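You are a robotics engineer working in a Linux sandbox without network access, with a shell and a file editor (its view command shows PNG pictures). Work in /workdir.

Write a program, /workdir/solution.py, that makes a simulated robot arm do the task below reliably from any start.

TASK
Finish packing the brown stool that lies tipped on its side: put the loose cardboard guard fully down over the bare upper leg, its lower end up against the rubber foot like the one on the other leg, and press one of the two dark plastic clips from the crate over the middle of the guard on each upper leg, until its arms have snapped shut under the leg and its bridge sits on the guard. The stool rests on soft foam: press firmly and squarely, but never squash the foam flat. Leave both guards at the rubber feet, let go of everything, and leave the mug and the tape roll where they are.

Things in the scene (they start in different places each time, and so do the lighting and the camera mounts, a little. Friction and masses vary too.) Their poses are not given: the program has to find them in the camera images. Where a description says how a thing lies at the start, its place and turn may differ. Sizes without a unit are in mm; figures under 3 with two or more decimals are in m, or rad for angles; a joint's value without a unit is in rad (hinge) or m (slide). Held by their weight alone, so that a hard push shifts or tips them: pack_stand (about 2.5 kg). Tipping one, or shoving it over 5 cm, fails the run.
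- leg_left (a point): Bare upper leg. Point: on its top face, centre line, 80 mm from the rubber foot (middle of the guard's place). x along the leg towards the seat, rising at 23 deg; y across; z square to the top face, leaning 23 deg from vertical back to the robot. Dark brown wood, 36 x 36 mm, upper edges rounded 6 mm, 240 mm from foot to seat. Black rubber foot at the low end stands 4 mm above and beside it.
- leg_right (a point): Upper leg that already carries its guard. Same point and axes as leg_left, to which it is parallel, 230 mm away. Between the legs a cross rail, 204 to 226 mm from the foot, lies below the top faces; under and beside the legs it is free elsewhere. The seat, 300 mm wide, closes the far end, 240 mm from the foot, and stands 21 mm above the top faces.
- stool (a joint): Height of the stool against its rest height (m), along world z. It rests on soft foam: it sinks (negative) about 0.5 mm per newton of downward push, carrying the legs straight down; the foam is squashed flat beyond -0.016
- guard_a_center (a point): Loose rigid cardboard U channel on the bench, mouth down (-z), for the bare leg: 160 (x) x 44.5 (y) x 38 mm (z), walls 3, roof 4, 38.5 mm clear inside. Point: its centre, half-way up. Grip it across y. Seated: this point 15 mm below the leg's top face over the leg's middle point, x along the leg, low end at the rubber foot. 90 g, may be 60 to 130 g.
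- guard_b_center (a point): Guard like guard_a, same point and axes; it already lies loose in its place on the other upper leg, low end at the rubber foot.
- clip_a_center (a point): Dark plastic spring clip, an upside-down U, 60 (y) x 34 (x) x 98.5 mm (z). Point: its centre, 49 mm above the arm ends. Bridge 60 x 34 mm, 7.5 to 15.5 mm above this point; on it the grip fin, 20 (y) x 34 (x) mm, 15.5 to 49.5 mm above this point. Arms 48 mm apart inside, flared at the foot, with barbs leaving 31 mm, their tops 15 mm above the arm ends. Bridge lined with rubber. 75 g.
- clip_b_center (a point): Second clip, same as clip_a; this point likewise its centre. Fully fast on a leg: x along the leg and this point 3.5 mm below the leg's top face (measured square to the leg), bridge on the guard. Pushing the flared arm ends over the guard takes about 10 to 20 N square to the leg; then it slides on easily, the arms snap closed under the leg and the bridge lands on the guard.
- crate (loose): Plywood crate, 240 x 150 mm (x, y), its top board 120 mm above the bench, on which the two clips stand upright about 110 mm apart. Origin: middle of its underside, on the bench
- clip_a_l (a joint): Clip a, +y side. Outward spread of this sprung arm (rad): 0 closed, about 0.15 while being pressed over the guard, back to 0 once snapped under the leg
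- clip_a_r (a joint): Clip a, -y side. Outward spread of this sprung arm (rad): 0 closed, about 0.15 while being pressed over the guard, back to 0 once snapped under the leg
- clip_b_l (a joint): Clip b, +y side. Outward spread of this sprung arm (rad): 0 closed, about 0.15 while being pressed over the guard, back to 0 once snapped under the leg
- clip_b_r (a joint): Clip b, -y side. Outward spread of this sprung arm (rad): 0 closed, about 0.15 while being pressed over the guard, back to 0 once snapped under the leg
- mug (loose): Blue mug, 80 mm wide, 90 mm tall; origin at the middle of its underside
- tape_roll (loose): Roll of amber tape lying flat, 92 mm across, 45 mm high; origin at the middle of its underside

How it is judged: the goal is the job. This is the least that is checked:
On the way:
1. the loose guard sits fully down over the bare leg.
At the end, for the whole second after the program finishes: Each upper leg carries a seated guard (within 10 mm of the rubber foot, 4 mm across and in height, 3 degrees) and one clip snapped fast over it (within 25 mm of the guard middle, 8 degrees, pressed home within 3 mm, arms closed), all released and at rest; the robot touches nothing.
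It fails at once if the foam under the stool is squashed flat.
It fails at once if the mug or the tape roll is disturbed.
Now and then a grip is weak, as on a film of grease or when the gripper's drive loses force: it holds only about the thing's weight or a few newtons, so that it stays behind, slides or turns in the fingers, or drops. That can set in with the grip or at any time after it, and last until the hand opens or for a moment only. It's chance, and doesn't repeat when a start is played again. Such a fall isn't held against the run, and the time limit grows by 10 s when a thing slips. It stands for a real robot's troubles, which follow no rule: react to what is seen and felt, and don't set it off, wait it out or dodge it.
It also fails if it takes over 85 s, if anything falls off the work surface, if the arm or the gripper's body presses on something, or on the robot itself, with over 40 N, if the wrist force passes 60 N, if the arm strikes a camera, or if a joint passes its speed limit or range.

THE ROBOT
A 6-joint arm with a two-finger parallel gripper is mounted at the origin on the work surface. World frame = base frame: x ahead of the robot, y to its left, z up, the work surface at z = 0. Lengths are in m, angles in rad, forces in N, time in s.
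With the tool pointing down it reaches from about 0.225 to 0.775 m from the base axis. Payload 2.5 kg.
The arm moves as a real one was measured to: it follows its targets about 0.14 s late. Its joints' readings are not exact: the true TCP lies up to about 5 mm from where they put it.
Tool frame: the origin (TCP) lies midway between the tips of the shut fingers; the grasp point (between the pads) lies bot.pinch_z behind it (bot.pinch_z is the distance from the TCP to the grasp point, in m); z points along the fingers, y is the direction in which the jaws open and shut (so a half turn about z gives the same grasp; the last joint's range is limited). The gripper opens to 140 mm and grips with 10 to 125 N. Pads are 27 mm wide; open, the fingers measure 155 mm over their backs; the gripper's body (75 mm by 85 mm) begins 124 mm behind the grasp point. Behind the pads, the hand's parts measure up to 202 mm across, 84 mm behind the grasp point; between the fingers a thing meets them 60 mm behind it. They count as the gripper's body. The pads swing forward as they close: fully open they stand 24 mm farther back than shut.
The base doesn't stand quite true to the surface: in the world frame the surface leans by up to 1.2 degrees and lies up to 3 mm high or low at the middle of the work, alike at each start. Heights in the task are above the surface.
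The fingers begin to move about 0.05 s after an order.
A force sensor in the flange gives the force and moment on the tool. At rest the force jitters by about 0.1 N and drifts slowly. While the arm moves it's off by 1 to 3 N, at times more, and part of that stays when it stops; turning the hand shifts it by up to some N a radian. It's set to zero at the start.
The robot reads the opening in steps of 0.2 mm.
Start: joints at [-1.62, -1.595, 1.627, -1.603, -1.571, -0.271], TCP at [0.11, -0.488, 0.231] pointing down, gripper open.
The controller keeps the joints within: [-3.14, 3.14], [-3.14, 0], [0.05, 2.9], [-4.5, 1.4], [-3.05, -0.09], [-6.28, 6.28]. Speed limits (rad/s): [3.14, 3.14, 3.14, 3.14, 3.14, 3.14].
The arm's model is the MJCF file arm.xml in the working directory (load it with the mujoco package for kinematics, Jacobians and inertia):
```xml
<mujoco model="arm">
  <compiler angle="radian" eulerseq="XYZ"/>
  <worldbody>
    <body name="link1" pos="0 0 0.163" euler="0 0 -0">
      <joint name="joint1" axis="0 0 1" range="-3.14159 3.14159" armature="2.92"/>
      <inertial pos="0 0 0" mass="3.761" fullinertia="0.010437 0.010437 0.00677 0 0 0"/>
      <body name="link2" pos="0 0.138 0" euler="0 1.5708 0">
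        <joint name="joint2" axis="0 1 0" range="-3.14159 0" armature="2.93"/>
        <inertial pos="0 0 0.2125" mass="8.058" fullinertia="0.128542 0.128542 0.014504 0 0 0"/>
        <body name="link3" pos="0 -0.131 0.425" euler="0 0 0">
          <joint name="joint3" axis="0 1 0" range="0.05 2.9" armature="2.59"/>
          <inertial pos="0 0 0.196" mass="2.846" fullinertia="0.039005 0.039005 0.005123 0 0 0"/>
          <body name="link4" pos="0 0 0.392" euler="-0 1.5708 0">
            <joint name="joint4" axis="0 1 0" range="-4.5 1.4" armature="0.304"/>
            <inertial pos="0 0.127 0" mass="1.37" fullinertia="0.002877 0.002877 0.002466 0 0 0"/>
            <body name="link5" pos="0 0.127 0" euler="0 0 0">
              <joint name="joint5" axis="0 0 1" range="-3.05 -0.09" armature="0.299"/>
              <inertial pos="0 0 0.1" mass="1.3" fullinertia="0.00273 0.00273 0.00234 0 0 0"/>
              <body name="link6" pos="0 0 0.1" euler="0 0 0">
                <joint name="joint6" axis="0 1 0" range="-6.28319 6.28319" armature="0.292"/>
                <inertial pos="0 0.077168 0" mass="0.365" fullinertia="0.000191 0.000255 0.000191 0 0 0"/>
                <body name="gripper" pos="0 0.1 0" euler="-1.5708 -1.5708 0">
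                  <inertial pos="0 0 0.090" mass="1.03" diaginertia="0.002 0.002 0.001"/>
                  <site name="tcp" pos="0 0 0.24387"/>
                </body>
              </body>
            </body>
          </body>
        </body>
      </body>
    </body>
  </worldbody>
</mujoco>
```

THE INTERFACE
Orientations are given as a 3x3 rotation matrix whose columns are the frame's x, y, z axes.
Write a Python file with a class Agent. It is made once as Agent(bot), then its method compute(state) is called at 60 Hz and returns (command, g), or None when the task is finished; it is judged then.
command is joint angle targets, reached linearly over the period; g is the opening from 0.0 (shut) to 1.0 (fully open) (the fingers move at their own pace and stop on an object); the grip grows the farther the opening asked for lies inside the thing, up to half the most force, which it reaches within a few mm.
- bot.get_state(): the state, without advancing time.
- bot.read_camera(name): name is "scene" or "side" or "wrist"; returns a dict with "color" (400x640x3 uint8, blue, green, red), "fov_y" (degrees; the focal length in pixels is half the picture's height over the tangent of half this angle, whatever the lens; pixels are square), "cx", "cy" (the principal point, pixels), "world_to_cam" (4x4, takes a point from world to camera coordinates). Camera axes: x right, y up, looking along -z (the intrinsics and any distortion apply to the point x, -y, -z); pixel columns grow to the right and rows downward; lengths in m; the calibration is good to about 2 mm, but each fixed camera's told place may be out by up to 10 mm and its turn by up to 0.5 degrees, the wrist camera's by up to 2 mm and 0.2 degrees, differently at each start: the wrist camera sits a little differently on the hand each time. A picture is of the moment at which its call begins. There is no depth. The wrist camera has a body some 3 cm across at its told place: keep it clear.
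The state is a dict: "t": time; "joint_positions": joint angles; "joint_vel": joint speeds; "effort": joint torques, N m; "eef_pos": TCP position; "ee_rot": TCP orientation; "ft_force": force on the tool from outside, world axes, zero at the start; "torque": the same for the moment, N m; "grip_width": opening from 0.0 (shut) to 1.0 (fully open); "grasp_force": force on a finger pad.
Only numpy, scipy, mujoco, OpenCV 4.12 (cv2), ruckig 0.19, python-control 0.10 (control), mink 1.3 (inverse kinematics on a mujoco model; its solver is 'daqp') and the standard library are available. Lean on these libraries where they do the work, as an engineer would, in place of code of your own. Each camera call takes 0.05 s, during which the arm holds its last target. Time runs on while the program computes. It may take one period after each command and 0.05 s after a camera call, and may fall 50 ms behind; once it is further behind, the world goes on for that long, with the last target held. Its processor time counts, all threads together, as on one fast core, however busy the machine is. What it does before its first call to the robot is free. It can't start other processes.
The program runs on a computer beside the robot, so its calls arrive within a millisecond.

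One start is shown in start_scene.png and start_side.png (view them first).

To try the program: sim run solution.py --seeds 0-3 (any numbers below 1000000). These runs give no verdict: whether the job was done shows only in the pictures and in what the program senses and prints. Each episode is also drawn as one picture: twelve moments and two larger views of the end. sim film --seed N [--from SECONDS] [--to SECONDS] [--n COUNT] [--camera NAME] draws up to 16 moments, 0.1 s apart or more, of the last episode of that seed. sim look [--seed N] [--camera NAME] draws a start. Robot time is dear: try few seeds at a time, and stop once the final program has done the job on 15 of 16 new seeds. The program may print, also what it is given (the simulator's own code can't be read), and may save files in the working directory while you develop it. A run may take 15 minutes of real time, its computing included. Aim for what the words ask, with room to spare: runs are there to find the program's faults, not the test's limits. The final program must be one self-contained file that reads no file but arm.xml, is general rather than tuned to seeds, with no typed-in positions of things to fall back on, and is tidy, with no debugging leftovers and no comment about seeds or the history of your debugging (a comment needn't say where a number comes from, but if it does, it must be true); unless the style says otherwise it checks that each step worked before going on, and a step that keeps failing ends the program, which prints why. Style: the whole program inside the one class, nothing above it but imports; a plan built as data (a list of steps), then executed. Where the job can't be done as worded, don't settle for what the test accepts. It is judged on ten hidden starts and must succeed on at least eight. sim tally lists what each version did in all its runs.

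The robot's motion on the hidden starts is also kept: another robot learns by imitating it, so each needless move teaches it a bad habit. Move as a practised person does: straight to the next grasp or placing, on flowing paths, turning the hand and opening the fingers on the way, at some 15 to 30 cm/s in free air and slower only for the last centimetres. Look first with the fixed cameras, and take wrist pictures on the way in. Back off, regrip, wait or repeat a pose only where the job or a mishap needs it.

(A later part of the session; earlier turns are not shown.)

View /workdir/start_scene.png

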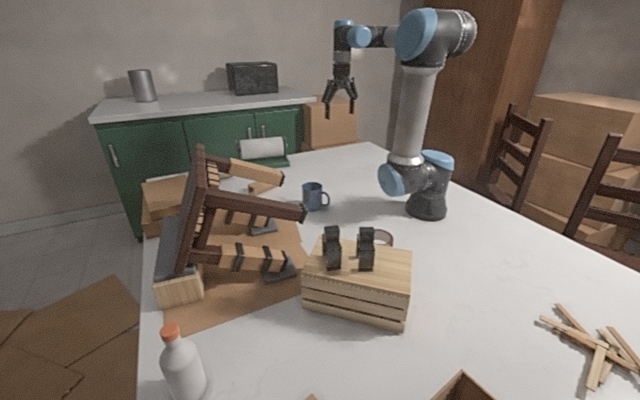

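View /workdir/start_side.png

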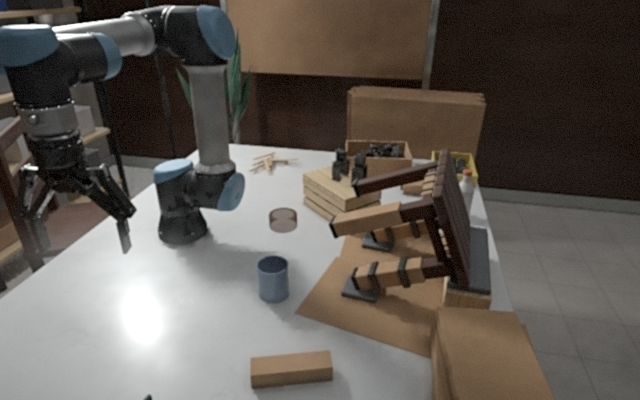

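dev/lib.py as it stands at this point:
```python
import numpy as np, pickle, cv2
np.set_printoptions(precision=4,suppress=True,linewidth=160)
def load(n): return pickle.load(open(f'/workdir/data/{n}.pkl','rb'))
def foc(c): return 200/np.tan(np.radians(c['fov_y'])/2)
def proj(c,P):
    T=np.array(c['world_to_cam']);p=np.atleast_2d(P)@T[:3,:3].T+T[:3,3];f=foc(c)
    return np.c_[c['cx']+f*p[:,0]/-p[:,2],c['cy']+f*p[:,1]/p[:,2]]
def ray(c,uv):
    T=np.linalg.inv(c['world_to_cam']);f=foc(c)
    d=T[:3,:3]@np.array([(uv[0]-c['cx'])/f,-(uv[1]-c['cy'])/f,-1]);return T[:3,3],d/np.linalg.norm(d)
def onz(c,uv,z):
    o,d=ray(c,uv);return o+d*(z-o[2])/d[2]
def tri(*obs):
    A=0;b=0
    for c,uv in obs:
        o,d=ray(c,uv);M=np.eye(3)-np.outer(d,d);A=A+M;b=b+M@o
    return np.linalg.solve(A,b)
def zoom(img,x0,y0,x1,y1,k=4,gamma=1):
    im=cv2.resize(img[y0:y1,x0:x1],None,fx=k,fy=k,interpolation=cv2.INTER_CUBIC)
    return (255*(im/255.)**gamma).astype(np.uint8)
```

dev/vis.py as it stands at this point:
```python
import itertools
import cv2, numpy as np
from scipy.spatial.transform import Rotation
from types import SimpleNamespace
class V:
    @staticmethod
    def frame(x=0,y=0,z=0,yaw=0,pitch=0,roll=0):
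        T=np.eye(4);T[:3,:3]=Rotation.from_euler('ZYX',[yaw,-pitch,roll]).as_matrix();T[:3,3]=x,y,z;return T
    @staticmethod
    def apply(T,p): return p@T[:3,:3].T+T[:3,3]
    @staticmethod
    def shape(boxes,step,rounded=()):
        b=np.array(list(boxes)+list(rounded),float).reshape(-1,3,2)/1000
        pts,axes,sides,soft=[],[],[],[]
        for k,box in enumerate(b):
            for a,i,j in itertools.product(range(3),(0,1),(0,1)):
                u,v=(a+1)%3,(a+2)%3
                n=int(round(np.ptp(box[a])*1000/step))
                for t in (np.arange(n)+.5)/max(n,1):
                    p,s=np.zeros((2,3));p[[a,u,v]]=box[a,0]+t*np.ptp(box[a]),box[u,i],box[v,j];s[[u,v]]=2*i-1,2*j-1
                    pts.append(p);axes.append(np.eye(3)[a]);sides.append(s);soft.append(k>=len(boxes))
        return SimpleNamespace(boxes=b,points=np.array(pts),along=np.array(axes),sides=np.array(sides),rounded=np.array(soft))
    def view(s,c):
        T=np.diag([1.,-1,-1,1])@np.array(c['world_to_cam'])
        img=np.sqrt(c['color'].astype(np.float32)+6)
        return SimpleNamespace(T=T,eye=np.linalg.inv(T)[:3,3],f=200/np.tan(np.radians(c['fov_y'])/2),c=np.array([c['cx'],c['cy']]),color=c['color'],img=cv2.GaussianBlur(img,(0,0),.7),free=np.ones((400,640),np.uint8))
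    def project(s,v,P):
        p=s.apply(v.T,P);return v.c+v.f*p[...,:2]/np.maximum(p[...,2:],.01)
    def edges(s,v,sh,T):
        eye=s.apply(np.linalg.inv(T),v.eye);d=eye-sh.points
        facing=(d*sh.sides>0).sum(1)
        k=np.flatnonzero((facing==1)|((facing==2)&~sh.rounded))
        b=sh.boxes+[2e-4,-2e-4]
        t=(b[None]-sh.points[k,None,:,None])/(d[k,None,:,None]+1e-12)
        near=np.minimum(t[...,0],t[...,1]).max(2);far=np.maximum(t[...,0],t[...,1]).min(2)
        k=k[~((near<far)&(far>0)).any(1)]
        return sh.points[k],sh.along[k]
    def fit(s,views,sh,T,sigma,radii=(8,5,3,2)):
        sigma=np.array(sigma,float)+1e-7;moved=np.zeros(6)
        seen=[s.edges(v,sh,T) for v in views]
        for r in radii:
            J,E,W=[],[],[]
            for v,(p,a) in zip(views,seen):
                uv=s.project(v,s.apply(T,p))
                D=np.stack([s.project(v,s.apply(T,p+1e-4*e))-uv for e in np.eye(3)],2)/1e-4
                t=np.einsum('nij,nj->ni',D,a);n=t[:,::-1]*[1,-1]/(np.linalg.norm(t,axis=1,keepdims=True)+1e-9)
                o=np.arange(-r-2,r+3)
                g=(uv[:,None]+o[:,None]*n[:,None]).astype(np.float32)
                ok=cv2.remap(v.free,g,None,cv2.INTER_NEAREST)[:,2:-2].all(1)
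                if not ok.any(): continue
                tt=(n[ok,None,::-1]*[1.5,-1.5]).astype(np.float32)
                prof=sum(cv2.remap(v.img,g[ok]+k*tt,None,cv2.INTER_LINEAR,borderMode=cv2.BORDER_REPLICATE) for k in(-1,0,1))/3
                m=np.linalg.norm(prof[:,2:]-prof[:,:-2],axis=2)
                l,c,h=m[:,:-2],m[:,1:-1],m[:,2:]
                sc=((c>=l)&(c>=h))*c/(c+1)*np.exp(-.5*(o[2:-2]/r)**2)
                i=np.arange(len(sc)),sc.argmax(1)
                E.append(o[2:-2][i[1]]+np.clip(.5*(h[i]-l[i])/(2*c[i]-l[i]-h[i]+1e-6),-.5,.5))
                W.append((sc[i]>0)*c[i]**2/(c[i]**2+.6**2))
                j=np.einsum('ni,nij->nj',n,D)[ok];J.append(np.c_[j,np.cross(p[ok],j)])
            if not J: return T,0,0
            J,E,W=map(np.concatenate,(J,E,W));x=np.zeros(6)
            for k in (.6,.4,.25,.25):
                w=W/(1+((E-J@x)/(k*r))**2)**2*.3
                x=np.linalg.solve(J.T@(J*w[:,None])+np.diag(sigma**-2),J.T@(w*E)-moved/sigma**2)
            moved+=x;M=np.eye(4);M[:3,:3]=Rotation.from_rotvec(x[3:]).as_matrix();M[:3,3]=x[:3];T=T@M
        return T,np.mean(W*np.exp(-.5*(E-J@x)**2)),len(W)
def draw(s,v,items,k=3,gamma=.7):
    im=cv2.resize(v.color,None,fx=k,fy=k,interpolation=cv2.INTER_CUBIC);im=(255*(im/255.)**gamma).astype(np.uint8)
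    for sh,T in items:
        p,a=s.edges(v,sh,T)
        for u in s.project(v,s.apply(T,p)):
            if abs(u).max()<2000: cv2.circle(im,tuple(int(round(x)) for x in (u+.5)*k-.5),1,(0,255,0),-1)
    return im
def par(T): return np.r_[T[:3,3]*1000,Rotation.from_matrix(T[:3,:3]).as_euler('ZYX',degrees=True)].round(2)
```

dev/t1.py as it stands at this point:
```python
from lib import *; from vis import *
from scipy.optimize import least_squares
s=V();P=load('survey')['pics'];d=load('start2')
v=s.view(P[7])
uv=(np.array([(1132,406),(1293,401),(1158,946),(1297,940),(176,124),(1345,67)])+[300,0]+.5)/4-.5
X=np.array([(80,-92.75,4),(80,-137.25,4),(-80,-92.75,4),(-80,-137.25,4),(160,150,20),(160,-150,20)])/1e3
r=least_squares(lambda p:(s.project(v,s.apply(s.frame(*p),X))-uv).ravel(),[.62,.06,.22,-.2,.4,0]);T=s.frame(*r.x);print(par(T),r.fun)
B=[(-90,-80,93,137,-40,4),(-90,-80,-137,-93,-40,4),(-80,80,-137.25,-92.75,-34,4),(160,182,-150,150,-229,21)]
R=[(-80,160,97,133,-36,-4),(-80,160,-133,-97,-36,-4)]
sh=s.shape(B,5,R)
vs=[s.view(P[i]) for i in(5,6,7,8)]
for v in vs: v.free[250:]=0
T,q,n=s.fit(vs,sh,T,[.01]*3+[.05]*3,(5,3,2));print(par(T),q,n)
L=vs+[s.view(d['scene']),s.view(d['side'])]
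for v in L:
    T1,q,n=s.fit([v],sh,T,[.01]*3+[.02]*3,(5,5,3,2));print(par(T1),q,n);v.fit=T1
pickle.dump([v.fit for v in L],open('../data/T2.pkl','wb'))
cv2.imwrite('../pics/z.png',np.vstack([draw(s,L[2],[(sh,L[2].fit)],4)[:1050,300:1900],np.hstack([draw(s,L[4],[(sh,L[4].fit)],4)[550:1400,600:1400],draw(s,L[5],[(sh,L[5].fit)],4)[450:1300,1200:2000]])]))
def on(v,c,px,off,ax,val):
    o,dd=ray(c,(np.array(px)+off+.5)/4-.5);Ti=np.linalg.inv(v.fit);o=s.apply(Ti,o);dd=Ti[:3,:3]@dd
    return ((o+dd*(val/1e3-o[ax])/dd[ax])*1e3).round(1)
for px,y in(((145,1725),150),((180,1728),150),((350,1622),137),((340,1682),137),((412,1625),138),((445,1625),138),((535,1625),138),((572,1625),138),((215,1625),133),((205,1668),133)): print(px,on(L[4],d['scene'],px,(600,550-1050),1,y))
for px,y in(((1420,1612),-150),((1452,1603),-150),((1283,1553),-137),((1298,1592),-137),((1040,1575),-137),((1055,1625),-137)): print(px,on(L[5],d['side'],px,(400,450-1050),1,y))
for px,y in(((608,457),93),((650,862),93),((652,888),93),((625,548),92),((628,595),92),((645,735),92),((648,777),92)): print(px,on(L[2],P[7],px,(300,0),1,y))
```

```bash
cd /workdir; cat > solution.py <<'E'
import itertools
from types import SimpleNamespace

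import cv2
import mujoco
import numpy as np
from ruckig import InputParameter, OutputParameter, Ruckig
from scipy.spatial.transform import Rotation


class Agent:
    """Packs the stool: a guard on the bare leg, then a clip on each upper leg.

    Things are found by fitting box models to picture edges. Frames are 4x4 matrices; a pose is
    (x, y, z, yaw, pitch, roll). The hand frame is the tool frame with z pointing up the fingers.
    """

    DT = 1 / 60
    FULL_OPENING = 0.14
    SPEED, ACCEL = 0.28, 0.9
    TURN_RATE, JOINT_RATE = 1.5, 2.2
    LEFT, RIGHT = 0.115, -0.115     # upper legs, across the stool frame
    LEG_PITCH = np.radians(23)
    LEG_HEIGHT = 0.225              # of the leg points, with the stool on its stand
    FOAM = 0.0005                   # m per N
    FORCE_CAP = 26.0                # square to the leg; the foam is flat at about 35 N
    TRIES = 4

    class Mishap(Exception):
        """A step did not work."""

    # ------------------------------------------------------------------ plan

    def __init__(self, bot):
        cv2.setNumThreads(1)
        self.bot = bot
        self.model = mujoco.MjModel.from_xml_path("arm.xml")
        self.data = mujoco.MjData(self.model)
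        self.build_shapes()
        self.guard = self.thing("guard", self.guard_shape, width=0.0445, grip_z=-0.006, home=-0.015, half=0.019)
        self.clips = [self.thing(f"{n} clip", self.clip_shape, width=0.020, grip_z=0.0185, home=-0.0035, half=0.049)
                      for n in ("first", "second")]
        self.things = [self.guard] + self.clips
        self.stool = self.crate = self.held = None
        self.state = self.joints = self.pose = None
        self.velocity = np.zeros(6)
        self.opening = self.FULL_OPENING
        self.mount_error = np.zeros(3)
        self.forces, self.stool_views = [], []
        plan = [(self.survey, None)] + [step for t in self.things for step in self.job(t)] + [(self.withdraw, None)]
        self.program = self.execute(plan)

    @staticmethod
    def thing(name, shape, **sizes):
        """Sizes: gripped width, TCP height over its centre, centre height over the leg when fitted, half height."""
        return SimpleNamespace(name=name, shape=shape, frame=None, grip=None, leg=None, fitted=False, failures=0, **sizes)

    def job(self, thing):
        fit = self.seat_guard if thing is self.guard else self.snap_clip
        return [(step, thing) for step in (self.fetch, self.carry, fit, self.release)]

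    def execute(self, plan):
        while plan:
            step, thing = plan.pop(0)
            try:
                yield from step(thing) if thing else step()
            except self.Mishap as why:
                print(f"{self.state['t']:.1f} s: {step.__name__} failed: {why}")
                return
        print("Done: both upper legs carry a guard and a clip.")

    def compute(self, state):
        self.state = state
        self.forces = self.forces[-14:] + [np.array(state["ft_force"])]
        if self.pose is None:
            self.joints = np.array(state["joint_positions"])
            self.pose = self.pose_of(self.hand(), 0.0)
        before = self.pose.copy()
        try:
            next(self.program)
        except StopIteration:
            return None
        self.velocity = (self.pose - before) / self.DT
        change = self.solve(self.pose, self.joints) - self.joints
        self.joints = self.joints + change / max(1.0, np.abs(change).max() / (self.JOINT_RATE * self.DT))
        return self.joints, self.opening / self.FULL_OPENING

    # ----------------------------------------------------------------- steps

    def survey(self):
        """Finds everything with the fixed cameras, each of which overlooks one side of the stool."""
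        self.calibrate_wrist()
        views = [self.look("scene"), self.look("side")]
        self.find_stool(views)
        crates = [self.find(v, self.crate_shape, self.bench_spots(v, 0.0, 0.01), self.turns(6), 3.0) for v in views]
        side = int(crates[1].quality > crates[0].quality)
        self.crate = self.require(crates[side], "the crate")
        view = views[1 - side]
        found = self.find(view, self.guard_shape, self.bench_spots(view, self.guard.half, 0.006), self.turns(6), 1.5)
        self.guard.frame = self.require(found, "the guard")
        spots = self.crate_spots(0.004)
        for clip in self.clips:
            clip.frame = self.require(self.find(views[side], clip.shape, spots, self.turns(12), 1.0), "a clip")
            spots = spots[np.linalg.norm(spots - clip.frame[:3, 3], axis=1) > 0.06]
        near = self.LEFT if self.crate[1, 3] > self.stool[1, 3] else self.RIGHT
        self.guard.leg, self.clips[0].leg, self.clips[1].leg = self.LEFT, near, -near
        yield

    def fetch(self, thing):
        """Goes to the thing, aiming by wrist pictures on the way in, and grips it."""
        thing.grip = self.frame(z=thing.grip_z)
        self.face(thing)

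        def aim():
            self.sight(thing)
            return thing.frame @ thing.grip

        yield from self.travel(thing.frame @ thing.grip, lead_in=0.045, aim=aim, looks=(0.10, 0.045),
                               opening=thing.width + 0.03)
        yield from self.arrive()
        self.opening = thing.width - 0.012
        for _ in range(45):
            yield
            if self.state["grasp_force"] > 35:
                break
        if abs(self.width() - thing.width) > 0.004:
            raise self.Mishap(f"the fingers closed to {self.width() * 1000:.0f} mm, not on the {thing.name}")
        self.held, thing.fitted = thing, False

    def carry(self, thing):
        """Brings the thing to just above its leg, still moving down."""
        above = self.frame(x=0.006 if thing is self.guard else 0.0, y=thing.leg, z=thing.half + 0.012)
        self.stool_views = []

        def aim():
            view = self.look("wrist")
            self.check_grip(view, thing)
            self.refine_stool(view)
            return self.stool @ above @ thing.grip

        yield from self.travel(self.stool @ above @ thing.grip, lead_in=0.02, aim=aim, looks=(0.11, 0.03),
                               end_speed=0.05, axis=self.stool[:3, 2])

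    def seat_guard(self, guard):
        """Lowers the guard a little clear of the rubber foot, then slides it down against it."""
        push = self.begin_push(guard)
        start = push.target[0]
        while not (push.force[2] > 4.0 and push.gap < 0.004):
            push.target[0] = np.interp(push.gap, (0.008, 0.028), (0.002, start))
            yield from self.push_on(push, 9.0, 0.06)
        while push.force[0] < 3.0 + 0.7 * push.force[2] and push.target[0] > -0.002:
            push.target[0] -= 0.008 * self.DT
            yield from self.push_on(push, 4.0, 0.02)

    def snap_clip(self, clip):
        """Presses the clip over the guard until its bridge bears firmly, then lets the foam rise."""
        push = self.begin_push(clip)
        while not (push.force[2] > 13.0 and push.gap < 0.004):
            yield from self.push_on(push, self.FORCE_CAP if push.gap > 0.02 else 17.0, 0.06)
        while push.force[2] > 5.0:
            yield from self.push_on(push, 0.0, 0.04)

    def release(self, thing):
        """Lets go and checks in a wrist picture that the thing sits in its place."""
        self.held = None
        self.opening = thing.width + 0.024
        for _ in range(60):
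            yield
            if self.width() > self.opening - 0.004:
                break
        thing.fitted = True
        thing.frame = self.place(thing)
        view = self.look("wrist")
        self.stool_views = []
        self.refine_stool(view)
        found = self.fit([view], thing.shape, self.place(thing), (0.01, 0.002, 0.002, 0.01, 0.03, 0.02), (10, 6, 3, 2))
        thing.frame = found.frame

    def withdraw(self):
        yield from self.travel(self.frame(*self.pose) @ self.frame(z=0.09), lead_in=0.0)
        yield from self.arrive()

    # ---------------------------------------------------------------- pressing

    def place(self, thing):
        return self.stool @ self.frame(y=thing.leg, z=thing.home)

    def begin_push(self, thing):
        """Push state: target and force in the frame of the thing's place, gap = height still to go."""
        place = self.place(thing)
        target = (np.linalg.inv(place) @ self.frame(*self.pose) @ np.linalg.inv(thing.grip))[:3, 3]
        return SimpleNamespace(thing=thing, place=place, target=target, gap=target[2], force=np.zeros(3), sunk=0.0,
                               tare=np.mean(self.forces, axis=0), deadline=self.state["t"] + 6.0)

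    def push_on(self, push, cap, speed):
        """One period of pressing. The target leads the lagging arm by no more than makes the force reach cap."""
        self.check_held()
        if self.state["t"] > push.deadline:
            raise self.Mishap(f"the {push.thing.name} sticks {push.gap * 1000:.0f} mm above its place")
        if push.gap < -0.012:
            raise self.Mishap(f"the {push.thing.name} gives way instead of bearing on the leg")
        up = push.place[2, :3]
        push.force = (np.mean(self.forces[-3:], axis=0) - push.tare) @ push.place[:3, :3]
        sunk = self.FOAM * max(0.0, push.force @ up)
        push.sunk += 0.25 * (sunk - push.sunk)
        height = (np.linalg.inv(push.place) @ self.hand() @ np.linalg.inv(push.thing.grip))[2, 3]
        push.gap = height + sunk * up[2]
        lowest = height - (cap - push.force[2]) * self.FOAM * up[2] ** 2
        push.target[2] += np.clip(0.6 * (lowest - push.target[2]), -speed * self.DT, speed * self.DT)
        push.target[1] += 0.0002 * self.DT * (push.force[1] - np.clip(push.force[1], -2.5, 2.5))
        aimed = push.target - (push.sunk * up[0], 0, 0)     # the leg sinks straight down, not along the push
        self.pose = self.pose_of(push.place @ self.frame(*aimed) @ push.thing.grip, self.pose[3])
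        yield

    def check_held(self):
        if self.held and self.width() < self.held.width - 0.006:
            raise self.Mishap(f"the {self.held.name} is no longer in the fingers")

    # ------------------------------------------------------------------ motion

    def travel(self, goal, lead_in, aim=None, looks=(), opening=None, end_speed=0.0, axis=None):
        """Follows one flowing path to goal. At each distance in looks before its end, aim() gives a better goal."""
        along, poses = self.route(goal, lead_in, goal[:3, 2] if axis is None else axis)
        limit = self.speed_limits(along, poses, end_speed)
        smoother, shift, shifted = Ruckig(6, self.DT), InputParameter(6), OutputParameter(6)
        shift.max_velocity = [0.15] * 3 + [1.0] * 3
        shift.max_acceleration = [0.6] * 3 + [4.0] * 3
        shift.max_jerk = [8.0] * 3 + [50.0] * 3
        looks, done, speed, pending = list(looks), 0.0, 0.0, 0.0
        while done < along[-1] or pending > 0:
            self.check_held()
            left = along[-1] - done
            if opening and (done > 0.04 or left < 0.1):
                self.opening = opening
            if looks and left < looks[0]:
                looks.pop(0)
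                shift.target_position = list(self.pose_of(aim(), poses[-1, 3]) - poses[-1])
            smoother.update(shift, shifted)
            shifted.pass_to_input(shift)
            pending = shifted.trajectory.duration - shifted.time
            wanted = np.interp(done, along, limit)
            if pending > 0.3:       # a large correction has to be complete before the lead-in
                wanted = min(wanted, max(0.0, left - lead_in) / (pending - 0.3))
            speed += np.clip(wanted - speed, -2 * self.ACCEL * self.DT, self.ACCEL * self.DT)
            done = min(along[-1], done + speed * self.DT)
            self.pose = np.array([np.interp(done, along, column) for column in poses.T]) + shifted.new_position
            yield

    def route(self, goal, lead_in, axis):
        """Straight out, over the shortest arch that clears the scene, and straight in along axis."""
        start, end = self.pose, self.pose_of(goal, 0.0)
        out = self.frame(*start)[:3, 2]
        if lead_in == 0.0:
            return np.linspace(0, np.linalg.norm(end[:3] - start[:3]), 60), np.linspace(start, end, 60)
        lead_out = 0.03 if self.held or self.clearance(start[None])[0] < 0.03 else 0.0
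        a, b = start[:3] + lead_out * out, end[:3] + lead_in * axis
        span = np.linalg.norm(b - a)
        u = np.linspace(0, 1, 120)[:, None]
        routes = []
        for rise, fall in itertools.product((0.0, 0.04, 0.08, 0.14, 0.22, 0.32), repeat=2):
            rise, fall = rise + (0.15 * span if lead_out else 0.0), fall + 0.2 * span
            arch = (a * (1 - u) ** 3 + 3 * (a + rise * out) * u * (1 - u) ** 2
                    + 3 * (b + fall * axis) * u ** 2 * (1 - u) + b * u ** 3)
            line = np.vstack([start[:3], arch, end[:3]])
            routes.append((np.r_[0, np.cumsum(np.linalg.norm(np.diff(line, axis=0), axis=1))], line))
        best = None
        for length, line in sorted(routes, key=lambda r: r[0][-1]):
            along = np.linspace(0, length[-1], 100)
            free = length[-1] - lead_in - lead_out
            turn = np.clip((along - lead_out) / max(free - 0.03, 0.7 * free, 0.01), 0, 1)[:, None]
            poses = np.column_stack([np.interp(along, length, column) for column in line.T]
                                    + [start[3:] + (end[3:] - start[3:]) * turn ** 2 * (3 - 2 * turn)])
            needed = np.minimum(0.03, 0.35 * np.minimum(along - lead_out, length[-1] - lead_in - along))[::3]
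            shortfall = np.max(needed - self.clearance(poses[::3]))
            if best is None or shortfall < best[0] - 0.002:
                best = shortfall, along, poses
            if shortfall <= 0:
                break
        return best[1:]

    def clearance(self, poses):
        """Distance, for each pose, from the hand and its load to the stool, the crate, the clips and mug height."""
        body = self.hand_points
        if self.held:
            body = np.vstack([body, self.apply(np.linalg.inv(self.held.grip), self.held.shape.points[::12])])
        turns = Rotation.from_euler("ZYX", poses[:, 3:] * (1, -1, 1)).as_matrix()
        points = body @ turns.transpose(0, 2, 1) + poses[:, None, :3]
        solids = [(self.stool, box) for box in self.stool_hull] + [(self.crate, self.crate_shape.hull)]
        solids += [(c.frame, c.shape.hull) for c in self.clips if c is not self.held]
        aside = np.minimum(*(np.linalg.norm(poses[:, :2] - poses[k, :2], axis=1) for k in (0, -1)))
        nearest = np.where(aside > 0.03, points[..., 2].min(axis=1) - 0.095, 1.0)
        for frame, box in solids:
            local = self.apply(np.linalg.inv(frame), points)
            outside = local - np.clip(local, box[:, 0], box[:, 1])
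            nearest = np.minimum(nearest, np.sqrt(np.einsum("ijk,ijk->ij", outside, outside).min(axis=1)))
        return nearest

    def speed_limits(self, along, poses, end_speed):
        slope = np.gradient(poses, along, axis=0)
        bend = np.linalg.norm(np.gradient(slope[:, :3], along, axis=0), axis=1)
        limit = np.minimum.reduce([np.sqrt(1.2 * self.ACCEL / (bend + 1e-6)),
                                   self.TURN_RATE / (np.linalg.norm(slope[:, 3:], axis=1) + 1e-6),
                                   np.minimum(self.SPEED, 0.05 + 2.0 * (along[-1] - along))])
        limit[-1] = max(end_speed, 0.015)
        braking = 2 * self.ACCEL * along
        return np.sqrt(np.minimum.accumulate((limit ** 2 + braking)[::-1])[::-1] - braking)

    def arrive(self):
        for _ in range(30):
            if np.linalg.norm(self.state["eef_pos"] - self.pose[:3]) < 0.002:
                return
            yield

    def face(self, thing):
        """Of the thing's two equal frames, keeps the one that takes less turning of the hand."""
        def cost(frame):
            yaw, onward = self.pose_of(frame, 0.0)[3], self.pose_of(self.stool, 0.0)[3]
            return abs(yaw - self.pose[3]) + 4 * abs(yaw - onward)
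        thing.frame = min(thing.frame, thing.frame @ self.frame(yaw=np.pi), key=cost)

    def solve(self, pose, joints, rounds=3):
        """Damped least-squares inverse kinematics, starting from joints."""
        tool = self.frame(*pose)[:3, :3] * (1, -1, -1)
        jacobian = np.zeros((6, 6))
        for _ in range(rounds):
            self.data.qpos[:] = joints
            mujoco.mj_kinematics(self.model, self.data)
            mujoco.mj_comPos(self.model, self.data)
            mujoco.mj_jacSite(self.model, self.data, jacobian[:3], jacobian[3:], 0)
            twist = Rotation.from_matrix(tool @ self.data.site_xmat[0].reshape(3, 3).T).as_rotvec()
            error = np.r_[pose[:3] - self.data.site_xpos[0], twist]
            step = jacobian.T @ np.linalg.solve(jacobian @ jacobian.T + 1e-4 * np.eye(6), error)
            joints = np.clip(joints + step / max(1.0, np.abs(step).max() / 0.3),
                             self.model.jnt_range[:, 0] + 0.05, self.model.jnt_range[:, 1] - 0.05)
        return joints

    def hand(self):
        frame = np.eye(4)
        frame[:3, :3], frame[:3, 3] = np.array(self.state["ee_rot"]) * (1, -1, -1), self.state["eef_pos"]
        return frame

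    def width(self):
        return self.state["grip_width"] * self.FULL_OPENING

    # ---------------------------------------------------------- finding things

    def require(self, found, name):
        if found.quality < 0.25:
            raise self.Mishap(f"cannot make out {name}")
        return found.frame

    def calibrate_wrist(self):
        """Where the pads appear tells how far the wrist camera sits from its told place."""
        view, hand = self.look("wrist"), self.hand()
        view.free[:] = 1
        pads, links = self.finger_boxes()
        self.cover(view, hand, self.metres(links))
        shape = self.shape(pads, 1.5, outline=True)
        fits = [self.fit([view], shape, hand @ self.frame(x, y), (0.003, 0.003, 0.001, 0, 0, 0), (5, 3, 2))
                for x, y in itertools.product((-0.001, 0.001), repeat=2)]
        found = max(fits, key=lambda f: f.quality)
        if found.quality > 0.4:
            self.mount_error[:2] = (np.linalg.inv(hand) @ found.frame)[:2, 3]

    def find_stool(self, views):
        """Each camera gives the stool's bearing and turn; the two lines of sight cross at its place."""
        spots = self.grid((0.40, 0.72), (-0.18, 0.20), self.LEG_HEIGHT, 0.01)
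        turns = [self.frame(yaw=a, pitch=self.LEG_PITCH) for a in np.radians(np.arange(-24, 25, 4))]
        frames = [self.require(self.find(v, self.stool_shapes[0], spots, turns, 3.0, keep=3,
                                         slack=(0.02, 0.02, 0.01, 0.02, 0.02, 0.1)), "the stool") for v in views]
        rays = [f[:3, 3] - v.eye for f, v in zip(frames, views)]
        weights = [np.eye(3) - 0.9 * np.outer(r, r) / (r @ r) for r in rays]
        place = np.linalg.solve(sum(weights), sum(w @ f[:3, 3] for w, f in zip(weights, frames)))
        self.stool = self.frame(*place, *np.mean([self.pose_of(f, 0.0)[3:] for f in frames], axis=0))

    def bench_spots(self, view, height, step):
        """Places within reach, beside the stool on the camera's side."""
        spots = self.grid((0.2, 0.72), (-0.6, 0.6), height, step)
        beside = (spots - self.stool[:3, 3]) @ self.stool[:3, 1] * np.sign(view.eye[1])
        return spots[(beside > 0.16) & (np.hypot(spots[:, 0], spots[:, 1]) < 0.76)]

    def crate_spots(self, step):
        return self.apply(self.crate, self.grid((-0.11, 0.11), (-0.06, 0.06), 0.12 + self.clips[0].half, step))

    def sight(self, thing):
        """Finds a resting thing in a wrist picture, near where it is believed to be."""
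        view = self.look("wrist")
        slack = (0.01, 0.01, 0.006, 0.01, 0.01, 0.2)
        spots = self.apply(thing.frame, self.grid((-0.021, 0.021), (-0.021, 0.021), 0.0, 0.003))
        turns = [thing.frame @ self.frame(yaw=a) for a in np.radians(np.arange(-15, 16, 5))]
        found = self.find(view, thing.shape, spots, turns, 2.0, keep=3, slack=slack)
        thing.frame = self.require(found, f"the {thing.name}")

    def refine_stool(self, view):
        """Fits the stool to this wrist picture together with the earlier ones of the same approach."""
        view = SimpleNamespace(**{**vars(view), "free": view.free.copy()})
        for thing in self.things:
            if thing is self.held:
                self.cover(view, self.hand() @ np.linalg.inv(thing.grip), thing.shape.boxes)
            elif thing is not self.guard:
                self.cover(view, thing.frame, thing.shape.boxes)
        shape = self.stool_shapes[self.guard.fitted]
        slack = (0.01, 0.01, 0.01, 0.02, 0.02, 0.03)
        if not self.stool_views and not self.guard.fitted:
            spots = np.vstack([self.grid((-0.016, 0.016), (-0.016, 0.016), z, 0.004) for z in (-0.008, 0.0, 0.008)])
            turns = [self.stool @ self.frame(yaw=a) for a in (-0.02, 0.0, 0.02)]
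            found = self.find(view, shape, self.apply(self.stool, spots), turns, 2.5, keep=2, slack=slack)
            self.stool = self.require(found, "the stool")
        self.stool_views.append(view)
        self.stool = self.require(self.fit(self.stool_views, shape, self.stool, slack, (6, 4, 3, 2)), "the stool")

    def check_grip(self, view, thing):
        """Measures how the thing sits between the fingers."""
        hand = self.hand()
        found = self.fit([view], thing.shape, hand @ np.linalg.inv(thing.grip), (0.004, 0.001, 0.002, 0, 0.02, 0), (6, 3, 2))

    # ------------------------------------------------------------------ vision

    def look(self, name):
        """Takes a picture and prepares it; free marks the pixels not hidden by the fingers."""
        self.state = self.bot.get_state()
        shot = self.bot.read_camera(name)
        to_camera = np.diag([1.0, -1.0, -1.0, 1.0]) @ np.array(shot["world_to_cam"])
        if name == "wrist":
            to_camera = to_camera @ self.frame(*self.hand()[:3, :3] @ self.mount_error)
        image = cv2.GaussianBlur(np.sqrt(shot["color"].astype(np.float32) + 6), (0, 0), 0.7)
        view = SimpleNamespace(to_camera=to_camera, eye=np.linalg.inv(to_camera)[:3, 3], image=image, maps={},
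                               focal=float(len(image) / 2 / np.tan(np.radians(shot["fov_y"]) / 2)),
                               centre=(float(shot["cx"]), float(shot["cy"])), free=np.ones(image.shape[:2], np.uint8))
        if name == "wrist":
            self.cover(view, self.hand(), self.metres(sum(self.finger_boxes(), [])))
        return view

    def cover(self, view, frame, boxes):
        for box in boxes:
            corners = self.project(view, self.apply(frame, np.array(list(itertools.product(*box)))))
            hull = cv2.convexHull(np.round(corners).astype(np.int32))
            cv2.fillConvexPoly(view.free, hull, 0)
            cv2.polylines(view.free, [hull], True, 0, 3)

    @staticmethod
    def feature(view, name):
        """Per-pixel maps: edge direction as a doubled angle (grain), wood or cardboard (warm), black (dark)."""
        if name not in view.maps:
            image, channels = view.image, np.ones((1, 3), np.float32)
            if name == "grain":
                gx, gy = cv2.Sobel(image, -1, 1, 0, scale=0.25), cv2.Sobel(image, -1, 0, 1, scale=0.25)
                xx, yy, xy = (cv2.blur(cv2.transform(p, channels), (3, 3)) for p in (gx * gx, gy * gy, gx * gy))
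                result = cv2.merge([part * view.free / (xx + yy + 0.5) for part in (yy - xx, -2 * xy)])
            else:
                warmth, blue = 2 * np.log(image[..., 2] / image[..., 0]), image[::4, ::4, 0]
                warmth -= np.median(warmth[::4, ::4][blue >= np.percentile(blue, 90)])
                result = warmth > 0.07
                if name == "dark":
                    grey, around = cv2.transform(image, channels), np.ones((81, 81), np.uint8)
                    low, high = cv2.erode(grey, around), cv2.dilate(grey, around)
                    result = np.clip((high - grey) / (high - low + 1) * 3 - 0.7, 0, 1) * (warmth > -0.2)
            view.maps[name] = result.astype(np.float32)
        return view.maps[name]

    def project(self, view, points):
        local = self.apply(view.to_camera, points)
        return view.centre + view.focal * local[..., :2] / np.maximum(local[..., 2:], 0.01)

    @staticmethod
    def sample(image, pixels, mode=cv2.INTER_NEAREST):
        return cv2.remap(image, pixels.astype(np.float32), None, mode)

    def edges(self, view, shape, frame):
        """Points and directions of the shape's edges that the camera can see."""
        rays = self.apply(np.linalg.inv(frame), view.eye) - shape.points
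        faces = (rays * shape.sides > 0).sum(axis=1)
        seen = np.flatnonzero((faces == 1) | ((faces == 2) & shape.sharp))
        probes = shape.points[seen] + shape.sides[seen] * 0.0005
        cuts = (shape.boxes - probes[:, None, :, None]) / (rays[seen, None, :, None] + 1e-12)
        enter = np.minimum(cuts[..., 0], cuts[..., 1]).max(axis=2)
        leave = np.maximum(cuts[..., 0], cuts[..., 1]).min(axis=2)
        seen = seen[~((enter < leave) & ((leave > 0) | shape.outline)).any(axis=1)]
        return shape.points[seen], shape.along[seen]

    def tone(self, view, shape, spots, turn):
        """Share of the shape's visible body that has its colour, for each spot."""
        if shape.tone is None:
            return np.ones(len(spots))
        pixels = self.project(view, spots[:, None] + shape.body @ turn[:3, :3].T)
        free = self.sample(view.free, pixels)
        return (self.sample(self.feature(view, shape.tone), pixels) * free).sum(axis=1) / (free.sum(axis=1) + 1e-6)

    def find(self, view, shape, spots, turns, blur, keep=6, slack=(0.02, 0.02, 0.004, 0.01, 0.01, 0.2)):
        """Scores the shape's edges at every spot and turn, fits the best few and returns the best fit."""
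        grain = cv2.GaussianBlur(self.feature(view, "grain"), (0, 0), blur)
        guesses = []
        for turn in turns:
            tone = self.tone(view, shape, spots, turn)
            likely, tone = spots[tone > 0.6], tone[tone > 0.6]
            if not len(likely):
                continue
            points, along = self.edges(view, shape, self.moved_to(turn, likely.mean(axis=0)))
            some = np.linspace(0, len(points) - 1, 100 if len(shape.boxes) > 1 else 60).astype(int)
            rotation = view.to_camera[:3, :3] @ turn[:3, :3]
            points, along = (np.float32(a[some] @ rotation.T).T for a in (points, along))
            centres = np.float32(self.apply(view.to_camera, likely)).T[..., None]
            x, y = (centres[:2] + points[:2, None]) / (centres[2] + points[2])
            tx, ty = along[0] - x * along[2], along[1] - y * along[2]
            seen = cv2.remap(grain, x * view.focal + view.centre[0], y * view.focal + view.centre[1], cv2.INTER_NEAREST)
            agree = (seen[..., 0] * (tx * tx - ty * ty) + seen[..., 1] * 2 * tx * ty) / (tx * tx + ty * ty + 1e-9)
            scores = agree.mean(axis=1) * tone
            for _ in range(2):
                spot = likely[scores.argmax()]
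                guesses.append((scores.max(), self.moved_to(turn, spot)))
                scores[np.linalg.norm(likely - spot, axis=1) < 0.015] = -1
        best = SimpleNamespace(frame=None, quality=0.0)
        for _, guess in sorted(guesses, key=lambda g: -g[0])[:keep]:
            found = self.fit([view], shape, guess, slack, (5, 3, 2))
            found.quality *= self.tone(view, shape, found.frame[None, :3, 3], found.frame)[0]
            best = max(best, found, key=lambda f: f.quality)
        return best

    def fit(self, views, shape, frame, slack, reaches):
        """Moves the shape onto the picture's edges. Slack: expected error of frame along and about its own axes."""
        stiffness, moved, quality = (np.array(slack) + 1e-7) ** -2.0, np.zeros(6), 0.0
        visible = [self.edges(view, shape, frame) for view in views]
        for reach in reaches:
            matches = [self.match(view, frame, *edges, reach) for view, edges in zip(views, visible)]
            jacobian, offset, strength = (np.concatenate(part) for part in zip(*matches))
            step = np.zeros(6)
            for scale in (0.6, 0.4, 0.25, 0.25):
                weight = 0.3 * strength / (1 + ((offset - jacobian @ step) / (scale * reach)) ** 2) ** 2
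                step = np.linalg.solve(jacobian.T @ (jacobian * weight[:, None]) + np.diag(stiffness),
                                       jacobian.T @ (weight * offset) - moved * stiffness)
            moved += step
            frame = frame @ self.frame(*step[:3], step[5], -step[4], step[3])
            quality = strength @ np.exp(-0.5 * (offset - jacobian @ step) ** 2) / max(len(offset), 20)
        return SimpleNamespace(frame=frame, quality=quality)

    def match(self, view, frame, points, along, reach):
        """For each edge point: its pixel motion per frame motion, and the offset and strength of the nearest edge."""
        pixels = self.project(view, self.apply(frame, points))
        motion = (self.project(view, self.apply(frame, points[:, None] + 1e-4 * np.eye(3))) - pixels[:, None]) / 1e-4
        tangent = np.einsum("nij,ni->nj", motion, along)
        tangent /= np.linalg.norm(tangent, axis=1, keepdims=True) + 1e-9
        normal, steps = tangent[:, ::-1] * (1, -1), np.arange(-reach - 2, reach + 3)
        line = pixels[:, None] + steps[:, None] * normal[:, None]
        usable = self.sample(view.free, line[:, 1:-1]).all(axis=1)
        profile = sum(self.sample(view.image, line + k * tangent[:, None], cv2.INTER_LINEAR) for k in (-1.5, 0, 1.5)) / 3
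        slope = np.linalg.norm(profile[:, 2:] - profile[:, :-2], axis=2)
        before, at, after, steps = slope[:, :-2], slope[:, 1:-1], slope[:, 2:], steps[2:-2]
        merit = ((at >= before) & (at >= after)) * at / (at + 1) * np.exp(-0.5 * (steps / reach) ** 2)
        peak = np.arange(len(merit)), merit.argmax(axis=1)
        before, at, after = before[peak], at[peak], after[peak]
        offset = steps[peak[1]] + np.clip(0.5 * (after - before) / (2 * at - before - after + 1e-6), -0.5, 0.5)
        strength = (merit[peak] > 0) * at ** 2 / (at ** 2 + 0.36)
        across = np.einsum("nij,nj->ni", motion, normal)
        return np.c_[across, np.cross(points, across)][usable], offset[usable], strength[usable]

    # ------------------------------------------------------------------ shapes

    def build_shapes(self):
        """Boxes are (x0, x1, y0, y1, z0, z1) in mm. The stool's frame lies midway between its two leg points."""
        square = self.pairs((-90, -80, 93, 137, -40, 4), (-80, 88, 93, 137, -188, -146), (-90, -80, 93, 137, -188, -146))
        square += [(160.5, 180, -149, 149, -204, 20), (124, 146, -97, 97, -34, -8)]
        rounded = self.pairs((-80, 160, 97, 133, -36, -4), (88, 160, 97, 133, -185, -153), (124, 146, 103, 127, -153, -36))
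        guards = self.pairs((-80, 80, 92.75, 137.25, -34, 4))
        self.stool_shapes = [self.shape(square + worn, 6, rounded) for worn in (guards[1:], guards)]
        self.stool_hull = self.metres(self.pairs((-90, 160, 93, 137, -40, 4), (-90, 160, 93, 137, -190, -145))
                                      + [(160, 182, -150, 150, -300, 21), (120, 160, -133, 133, -190, 0)])
        self.guard_shape = self.shape([(-80, 80, -22.25, 22.25, -19, 19)], 4, tone="warm",
                                      body=itertools.product((-65, 0, 65), (-10, 10), (8,)))
        self.crate_shape = self.shape([(-120, 120, -75, 75, 0, 120)], 8, tone="warm",
                                      body=itertools.product((-100, 100), (-55, 55), (20, 100)))
        arms = self.pairs((-15, 15, 24, 28, -44, 7.5), (-15, 15, 24, 32, -49, -44), (-15, 15, 16, 24, -39, -34))
        section = [(0, 42), (0, 26), (-20, 11), (20, 11), (-26, -10), (26, -10), (-25, -36), (25, -36)]
        self.clip_shape = self.shape([(-17, 17, -30, 30, 7.5, 15.5), (-16.5, 16.5, -9.5, 9.5, 15.5, 49)] + arms, 2.5,
                                     outline=True, tone="dark", body=[(x, y, z) for x in (-8, 8) for y, z in section])
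        self.hand_points = np.array([(x, y * side, z) for x in (-18, 18) for side in (-1, 1)
                                     for y, z in ((40, 0), (45, 50), (75, 100), (60, 150))] + [(90, 0, 210)]) / 1000

    def finger_boxes(self):
        """The pads, and the links and palm behind them, in the hand frame at the present opening."""
        y = self.width() * 500
        z = 105 * (1 - np.sqrt(1 - (y / 100 - 0.049) ** 2))
        links = self.pairs((-19, 19, y - 1, y + 45, z + 72, z + 110), (-15, 21, y, y + 16, z + 58, z + 75))
        return self.pairs((-13, 13, y, y + 7.5, z, z + 65)), links + [(-38, 32, -65, 65, 140, 160)]

    def shape(self, square, spacing, rounded=(), outline=False, tone=None, body=()):
        """Edge points of a set of boxes. Rounded boxes show only their silhouette, an outline shape only its own."""
        boxes, rows = self.metres([*square, *rounded]), []
        for (index, box), axis, i, j in itertools.product(enumerate(boxes), range(3), (0, 1), (0, 1)):
            u, v = (axis + 1) % 3, (axis + 2) % 3
            count = round(np.ptp(box[axis]) * 1000 / spacing)
            for place in np.linspace(*box[axis], 2 * count + 1)[1::2]:
                point, side = np.zeros((2, 3))
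                point[[axis, u, v]], side[[u, v]] = (place, box[u, i], box[v, j]), (2 * i - 1, 2 * j - 1)
                rows.append((point, np.eye(3)[axis], side, index < len(square) and not outline))
        points, along, sides, sharp = (np.array(column) for column in zip(*rows))
        return SimpleNamespace(boxes=boxes, points=points, along=along, sides=sides, sharp=sharp, outline=outline,
                               hull=np.c_[points.min(axis=0), points.max(axis=0)], tone=tone,
                               body=np.array(list(body)) / 1000)

    @staticmethod
    def pairs(*boxes):
        return [(x0, x1, *ys, z0, z1) for x0, x1, y0, y1, z0, z1 in boxes for ys in ((y0, y1), (-y1, -y0))]

    @staticmethod
    def metres(boxes):
        return np.array(boxes, float).reshape(-1, 3, 2) / 1000

    # ---------------------------------------------------------------- geometry

    @staticmethod
    def frame(x=0.0, y=0.0, z=0.0, yaw=0.0, pitch=0.0, roll=0.0):
        """Positive pitch raises the x axis."""
        frame = np.eye(4)
        frame[:3, :3], frame[:3, 3] = Rotation.from_euler("ZYX", (yaw, -pitch, roll)).as_matrix(), (x, y, z)
        return frame

    @staticmethod
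    def pose_of(frame, near_yaw):
        yaw, dip, roll = Rotation.from_matrix(frame[:3, :3]).as_euler("ZYX")
        return np.r_[frame[:3, 3], near_yaw + (yaw - near_yaw + np.pi) % (2 * np.pi) - np.pi, -dip, roll]

    @staticmethod
    def moved_to(frame, place):
        return np.c_[frame[:, :3], np.r_[place, 1.0]]

    @staticmethod
    def apply(frame, points):
        return points @ frame[:3, :3].T + frame[:3, 3]

    @staticmethod
    def grid(xs, ys, z, step):
        x, y = np.meshgrid(*(np.arange(low, high + step / 2, step) for low, high in (xs, ys)))
        return np.c_[x.ravel(), y.ravel(), np.full(x.size, z)]

    def turns(self, degrees):
        return [self.frame(yaw=a) for a in np.radians(np.arange(-90, 90, degrees))]
E
cd dev; cat > off.py <<'E'
import sys,os,time;sys.path.insert(0,'/workdir');sys.dont_write_bytecode=True
from lib import *
os.chdir('/workdir')
from solution import Agent
class Bot:
    def __init__(s,d): s.d=d
    def get_state(s): return s.d['state']
    def read_camera(s,n): return s.d[n]
def par(T): p=Agent.pose_of(T,0);return np.r_[p[:3]*1e3,np.degrees(p[3:])].round(1)
def draw(s,v,items,k=3):
    im=cv2.resize(np.clip(v.image**2-6,0,255),None,fx=k,fy=k,interpolation=cv2.INTER_LINEAR);im=(255*(im/255.)**.7).astype(np.uint8)
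    cs,_=cv2.findContours(cv2.resize(1-v.free,None,fx=k,fy=k,interpolation=0),cv2.RETR_LIST,1);cv2.drawContours(im,cs,-1,(0,0,255),1)
    for sh,T in items:
        if T is None: continue
        p,a=s.edges(v,sh,T)
        for u in s.project(v,s.apply(T,p)):
            if abs(u).max()<2000: cv2.circle(im,tuple(int(round(x)) for x in (u+.5)*k-.5),1,(0,255,0),-1)
    return im
def tile(I,n):
    I=list(I);I+=[I[0]*0]*(-len(I)%n);return np.vstack([np.hstack(I[i:i+n]) for i in range(0,len(I),n)])
E
cat > t4.py <<'E'
from off import *
class A(Agent):
    def require(s,f,n): s.Q.append(round(float(f.quality),2));return f.frame
I=[]
for sd in range(16):
    d=load(f'start{sd}');a=A(Bot(d));a.Q=[];t=time.time();a.compute(d['state']);t1=time.time();a.compute(d['state'])
    print(sd,round(t1-t,2),round(time.time()-t1,3),a.Q,a.mount_error*1e3,par(a.stool),par(a.guard.frame)[:4])
    v=a.look('scene' if a.crate[1,3]>0 else 'side');u=(a.project(v,a.crate[:3,3]+[0,0,.15])*3).astype(int)
    I.append(cv2.getRectSubPix(draw(a,v,[(c.shape,c.frame) for c in a.clips]),(420,360),(float(u[0]),float(u[1]))))
cv2.imwrite('pics/z.png',tile(I,4))
E
OMP_NUM_THREADS=1 python t4.py
```

View /workdir/pics/z.png

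```text
0 0.74 0.005 [0.64, 0.65, 0.45, 0.58, 0.75, 0.73] [-1.4931 -1.5466  0.    ] [474.5   9.6 225.7  -8.8  22.3   1.1] [ 601.  -258.5   19.   -61.2]
1 0.58 0.004 [0.63, 0.59, 0.46, 0.65, 0.47, 0.46] [-1.186   0.2399  0.    ] [624.6  42.8 213.5   7.5  23.2  -0.1] [489.7 275.7  18.6  39.1]
2 0.66 0.005 [0.6, 0.66, 0.53, 0.82, 0.61, 0.49] [-1.809  -1.3618  0.    ] [621.1  76.  220.2  -7.3  23.1   1.4] [ 523.8 -276.2   18.    -4. ]
3 0.66 0.005 [0.66, 0.68, 0.68, 0.77, 0.59, 0.59] [-0.2827 -1.0598  0.    ] [529.3 -45.6 219.8   0.6  22.5   1.4] [ 566.3 -348.3   17.7  -29.2]
4 0.65 0.012 [0.61, 0.59, 0.6, 0.69, 0.54, 0.51] [ 0.2507 -1.0363  0.    ] [456.4  25.9 226.3  -7.3  22.4   1. ] [487.6 305.2  18.4  55.8]
5 0.58 0.005 [0.59, 0.6, 0.56, 0.78, 0.71, 0.7] [ 1.0644 -1.458   0.    ] [542.9 -55.8 225.9  -3.9  23.2   0.4] [ 429.8 -439.2   18.9  -92.7]
6 0.61 0.005 [0.66, 0.61, 0.71, 0.7, 0.73, 0.73] [-0.5642 -1.8881  0.    ] [529.  -34.9 225.9  -2.1  23.    0.6] [ 601.  -287.8   19.3   52.2]
7 0.64 0.004 [0.58, 0.58, 0.68, 0.82, 0.58, 0.45] [-0.5174 -0.5882  0.    ] [537.6 112.7 223.8  -4.8  22.8   0.3] [397.5 308.9  19.7 -37.9]
8 0.73 0.004 [0.63, 0.62, 0.59, 0.73, 0.71, 0.68] [-0.9391 -0.3654  0.    ] [588.8 -30.6 218.5   4.6  22.9  -0.1] [ 530.6 -297.3   18.2   23.2]
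9 0.65 0.004 [0.61, 0.6, 0.58, 0.73, 0.7, 0.7] [-0.2459 -1.8347  0.    ] [578.4  53.2 222.1   4.1  22.8   1.4] [ 385.6 -442.4   18.2  -35.6]
10 0.7 0.005 [0.52, 0.62, 0.52, 0.61, 0.51, 0.49] [-1.4497  0.3283  0.    ] [622.5 107.9 228.3  -6.3  23.2   0.2] [471.6 295.6  18.7   9.3]
11 0.81 0.005 [0.63, 0.59, 0.57, 0.66, 0.58, 0.57] [-2.0336 -1.8618  0.    ] [541.   90.  228.7  -8.   22.6   0.7] [401.  277.7  19.7 -34.1]
12 0.77 0.005 [0.61, 0.57, 0.64, 0.63, 0.65, 0.58] [ 0.2418 -0.8562  0.    ] [472.7 -58.3 223.   -5.3  23.1   0.7] [391.8 381.1  20.2 -24.8]
13 0.66 0.004 [0.55, 0.65, 0.56, 0.77, 0.68, 0.6] [-0.3493 -2.1033  0.    ] [608.6  80.  224.7  -4.5  23.3   0.1] [427.2 260.9  19.8 -27.5]
14 0.73 0.006 [0.5, 0.64, 0.49, 0.71, 0.44, 0.4] [-1.1492 -1.3863  0.    ] [588.8  31.6 218.1   4.7  23.6   1.9] [439.6 301.1  19.5 -65.3]
15 0.74 0.005 [0.59, 0.61, 0.53, 0.69, 0.69, 0.58] [-0.1053  0.9789  0.    ] [558.8 -18.5 218.5  -8.4  23.    0.9] [434.5 274.2  17.2 -34.2]
```

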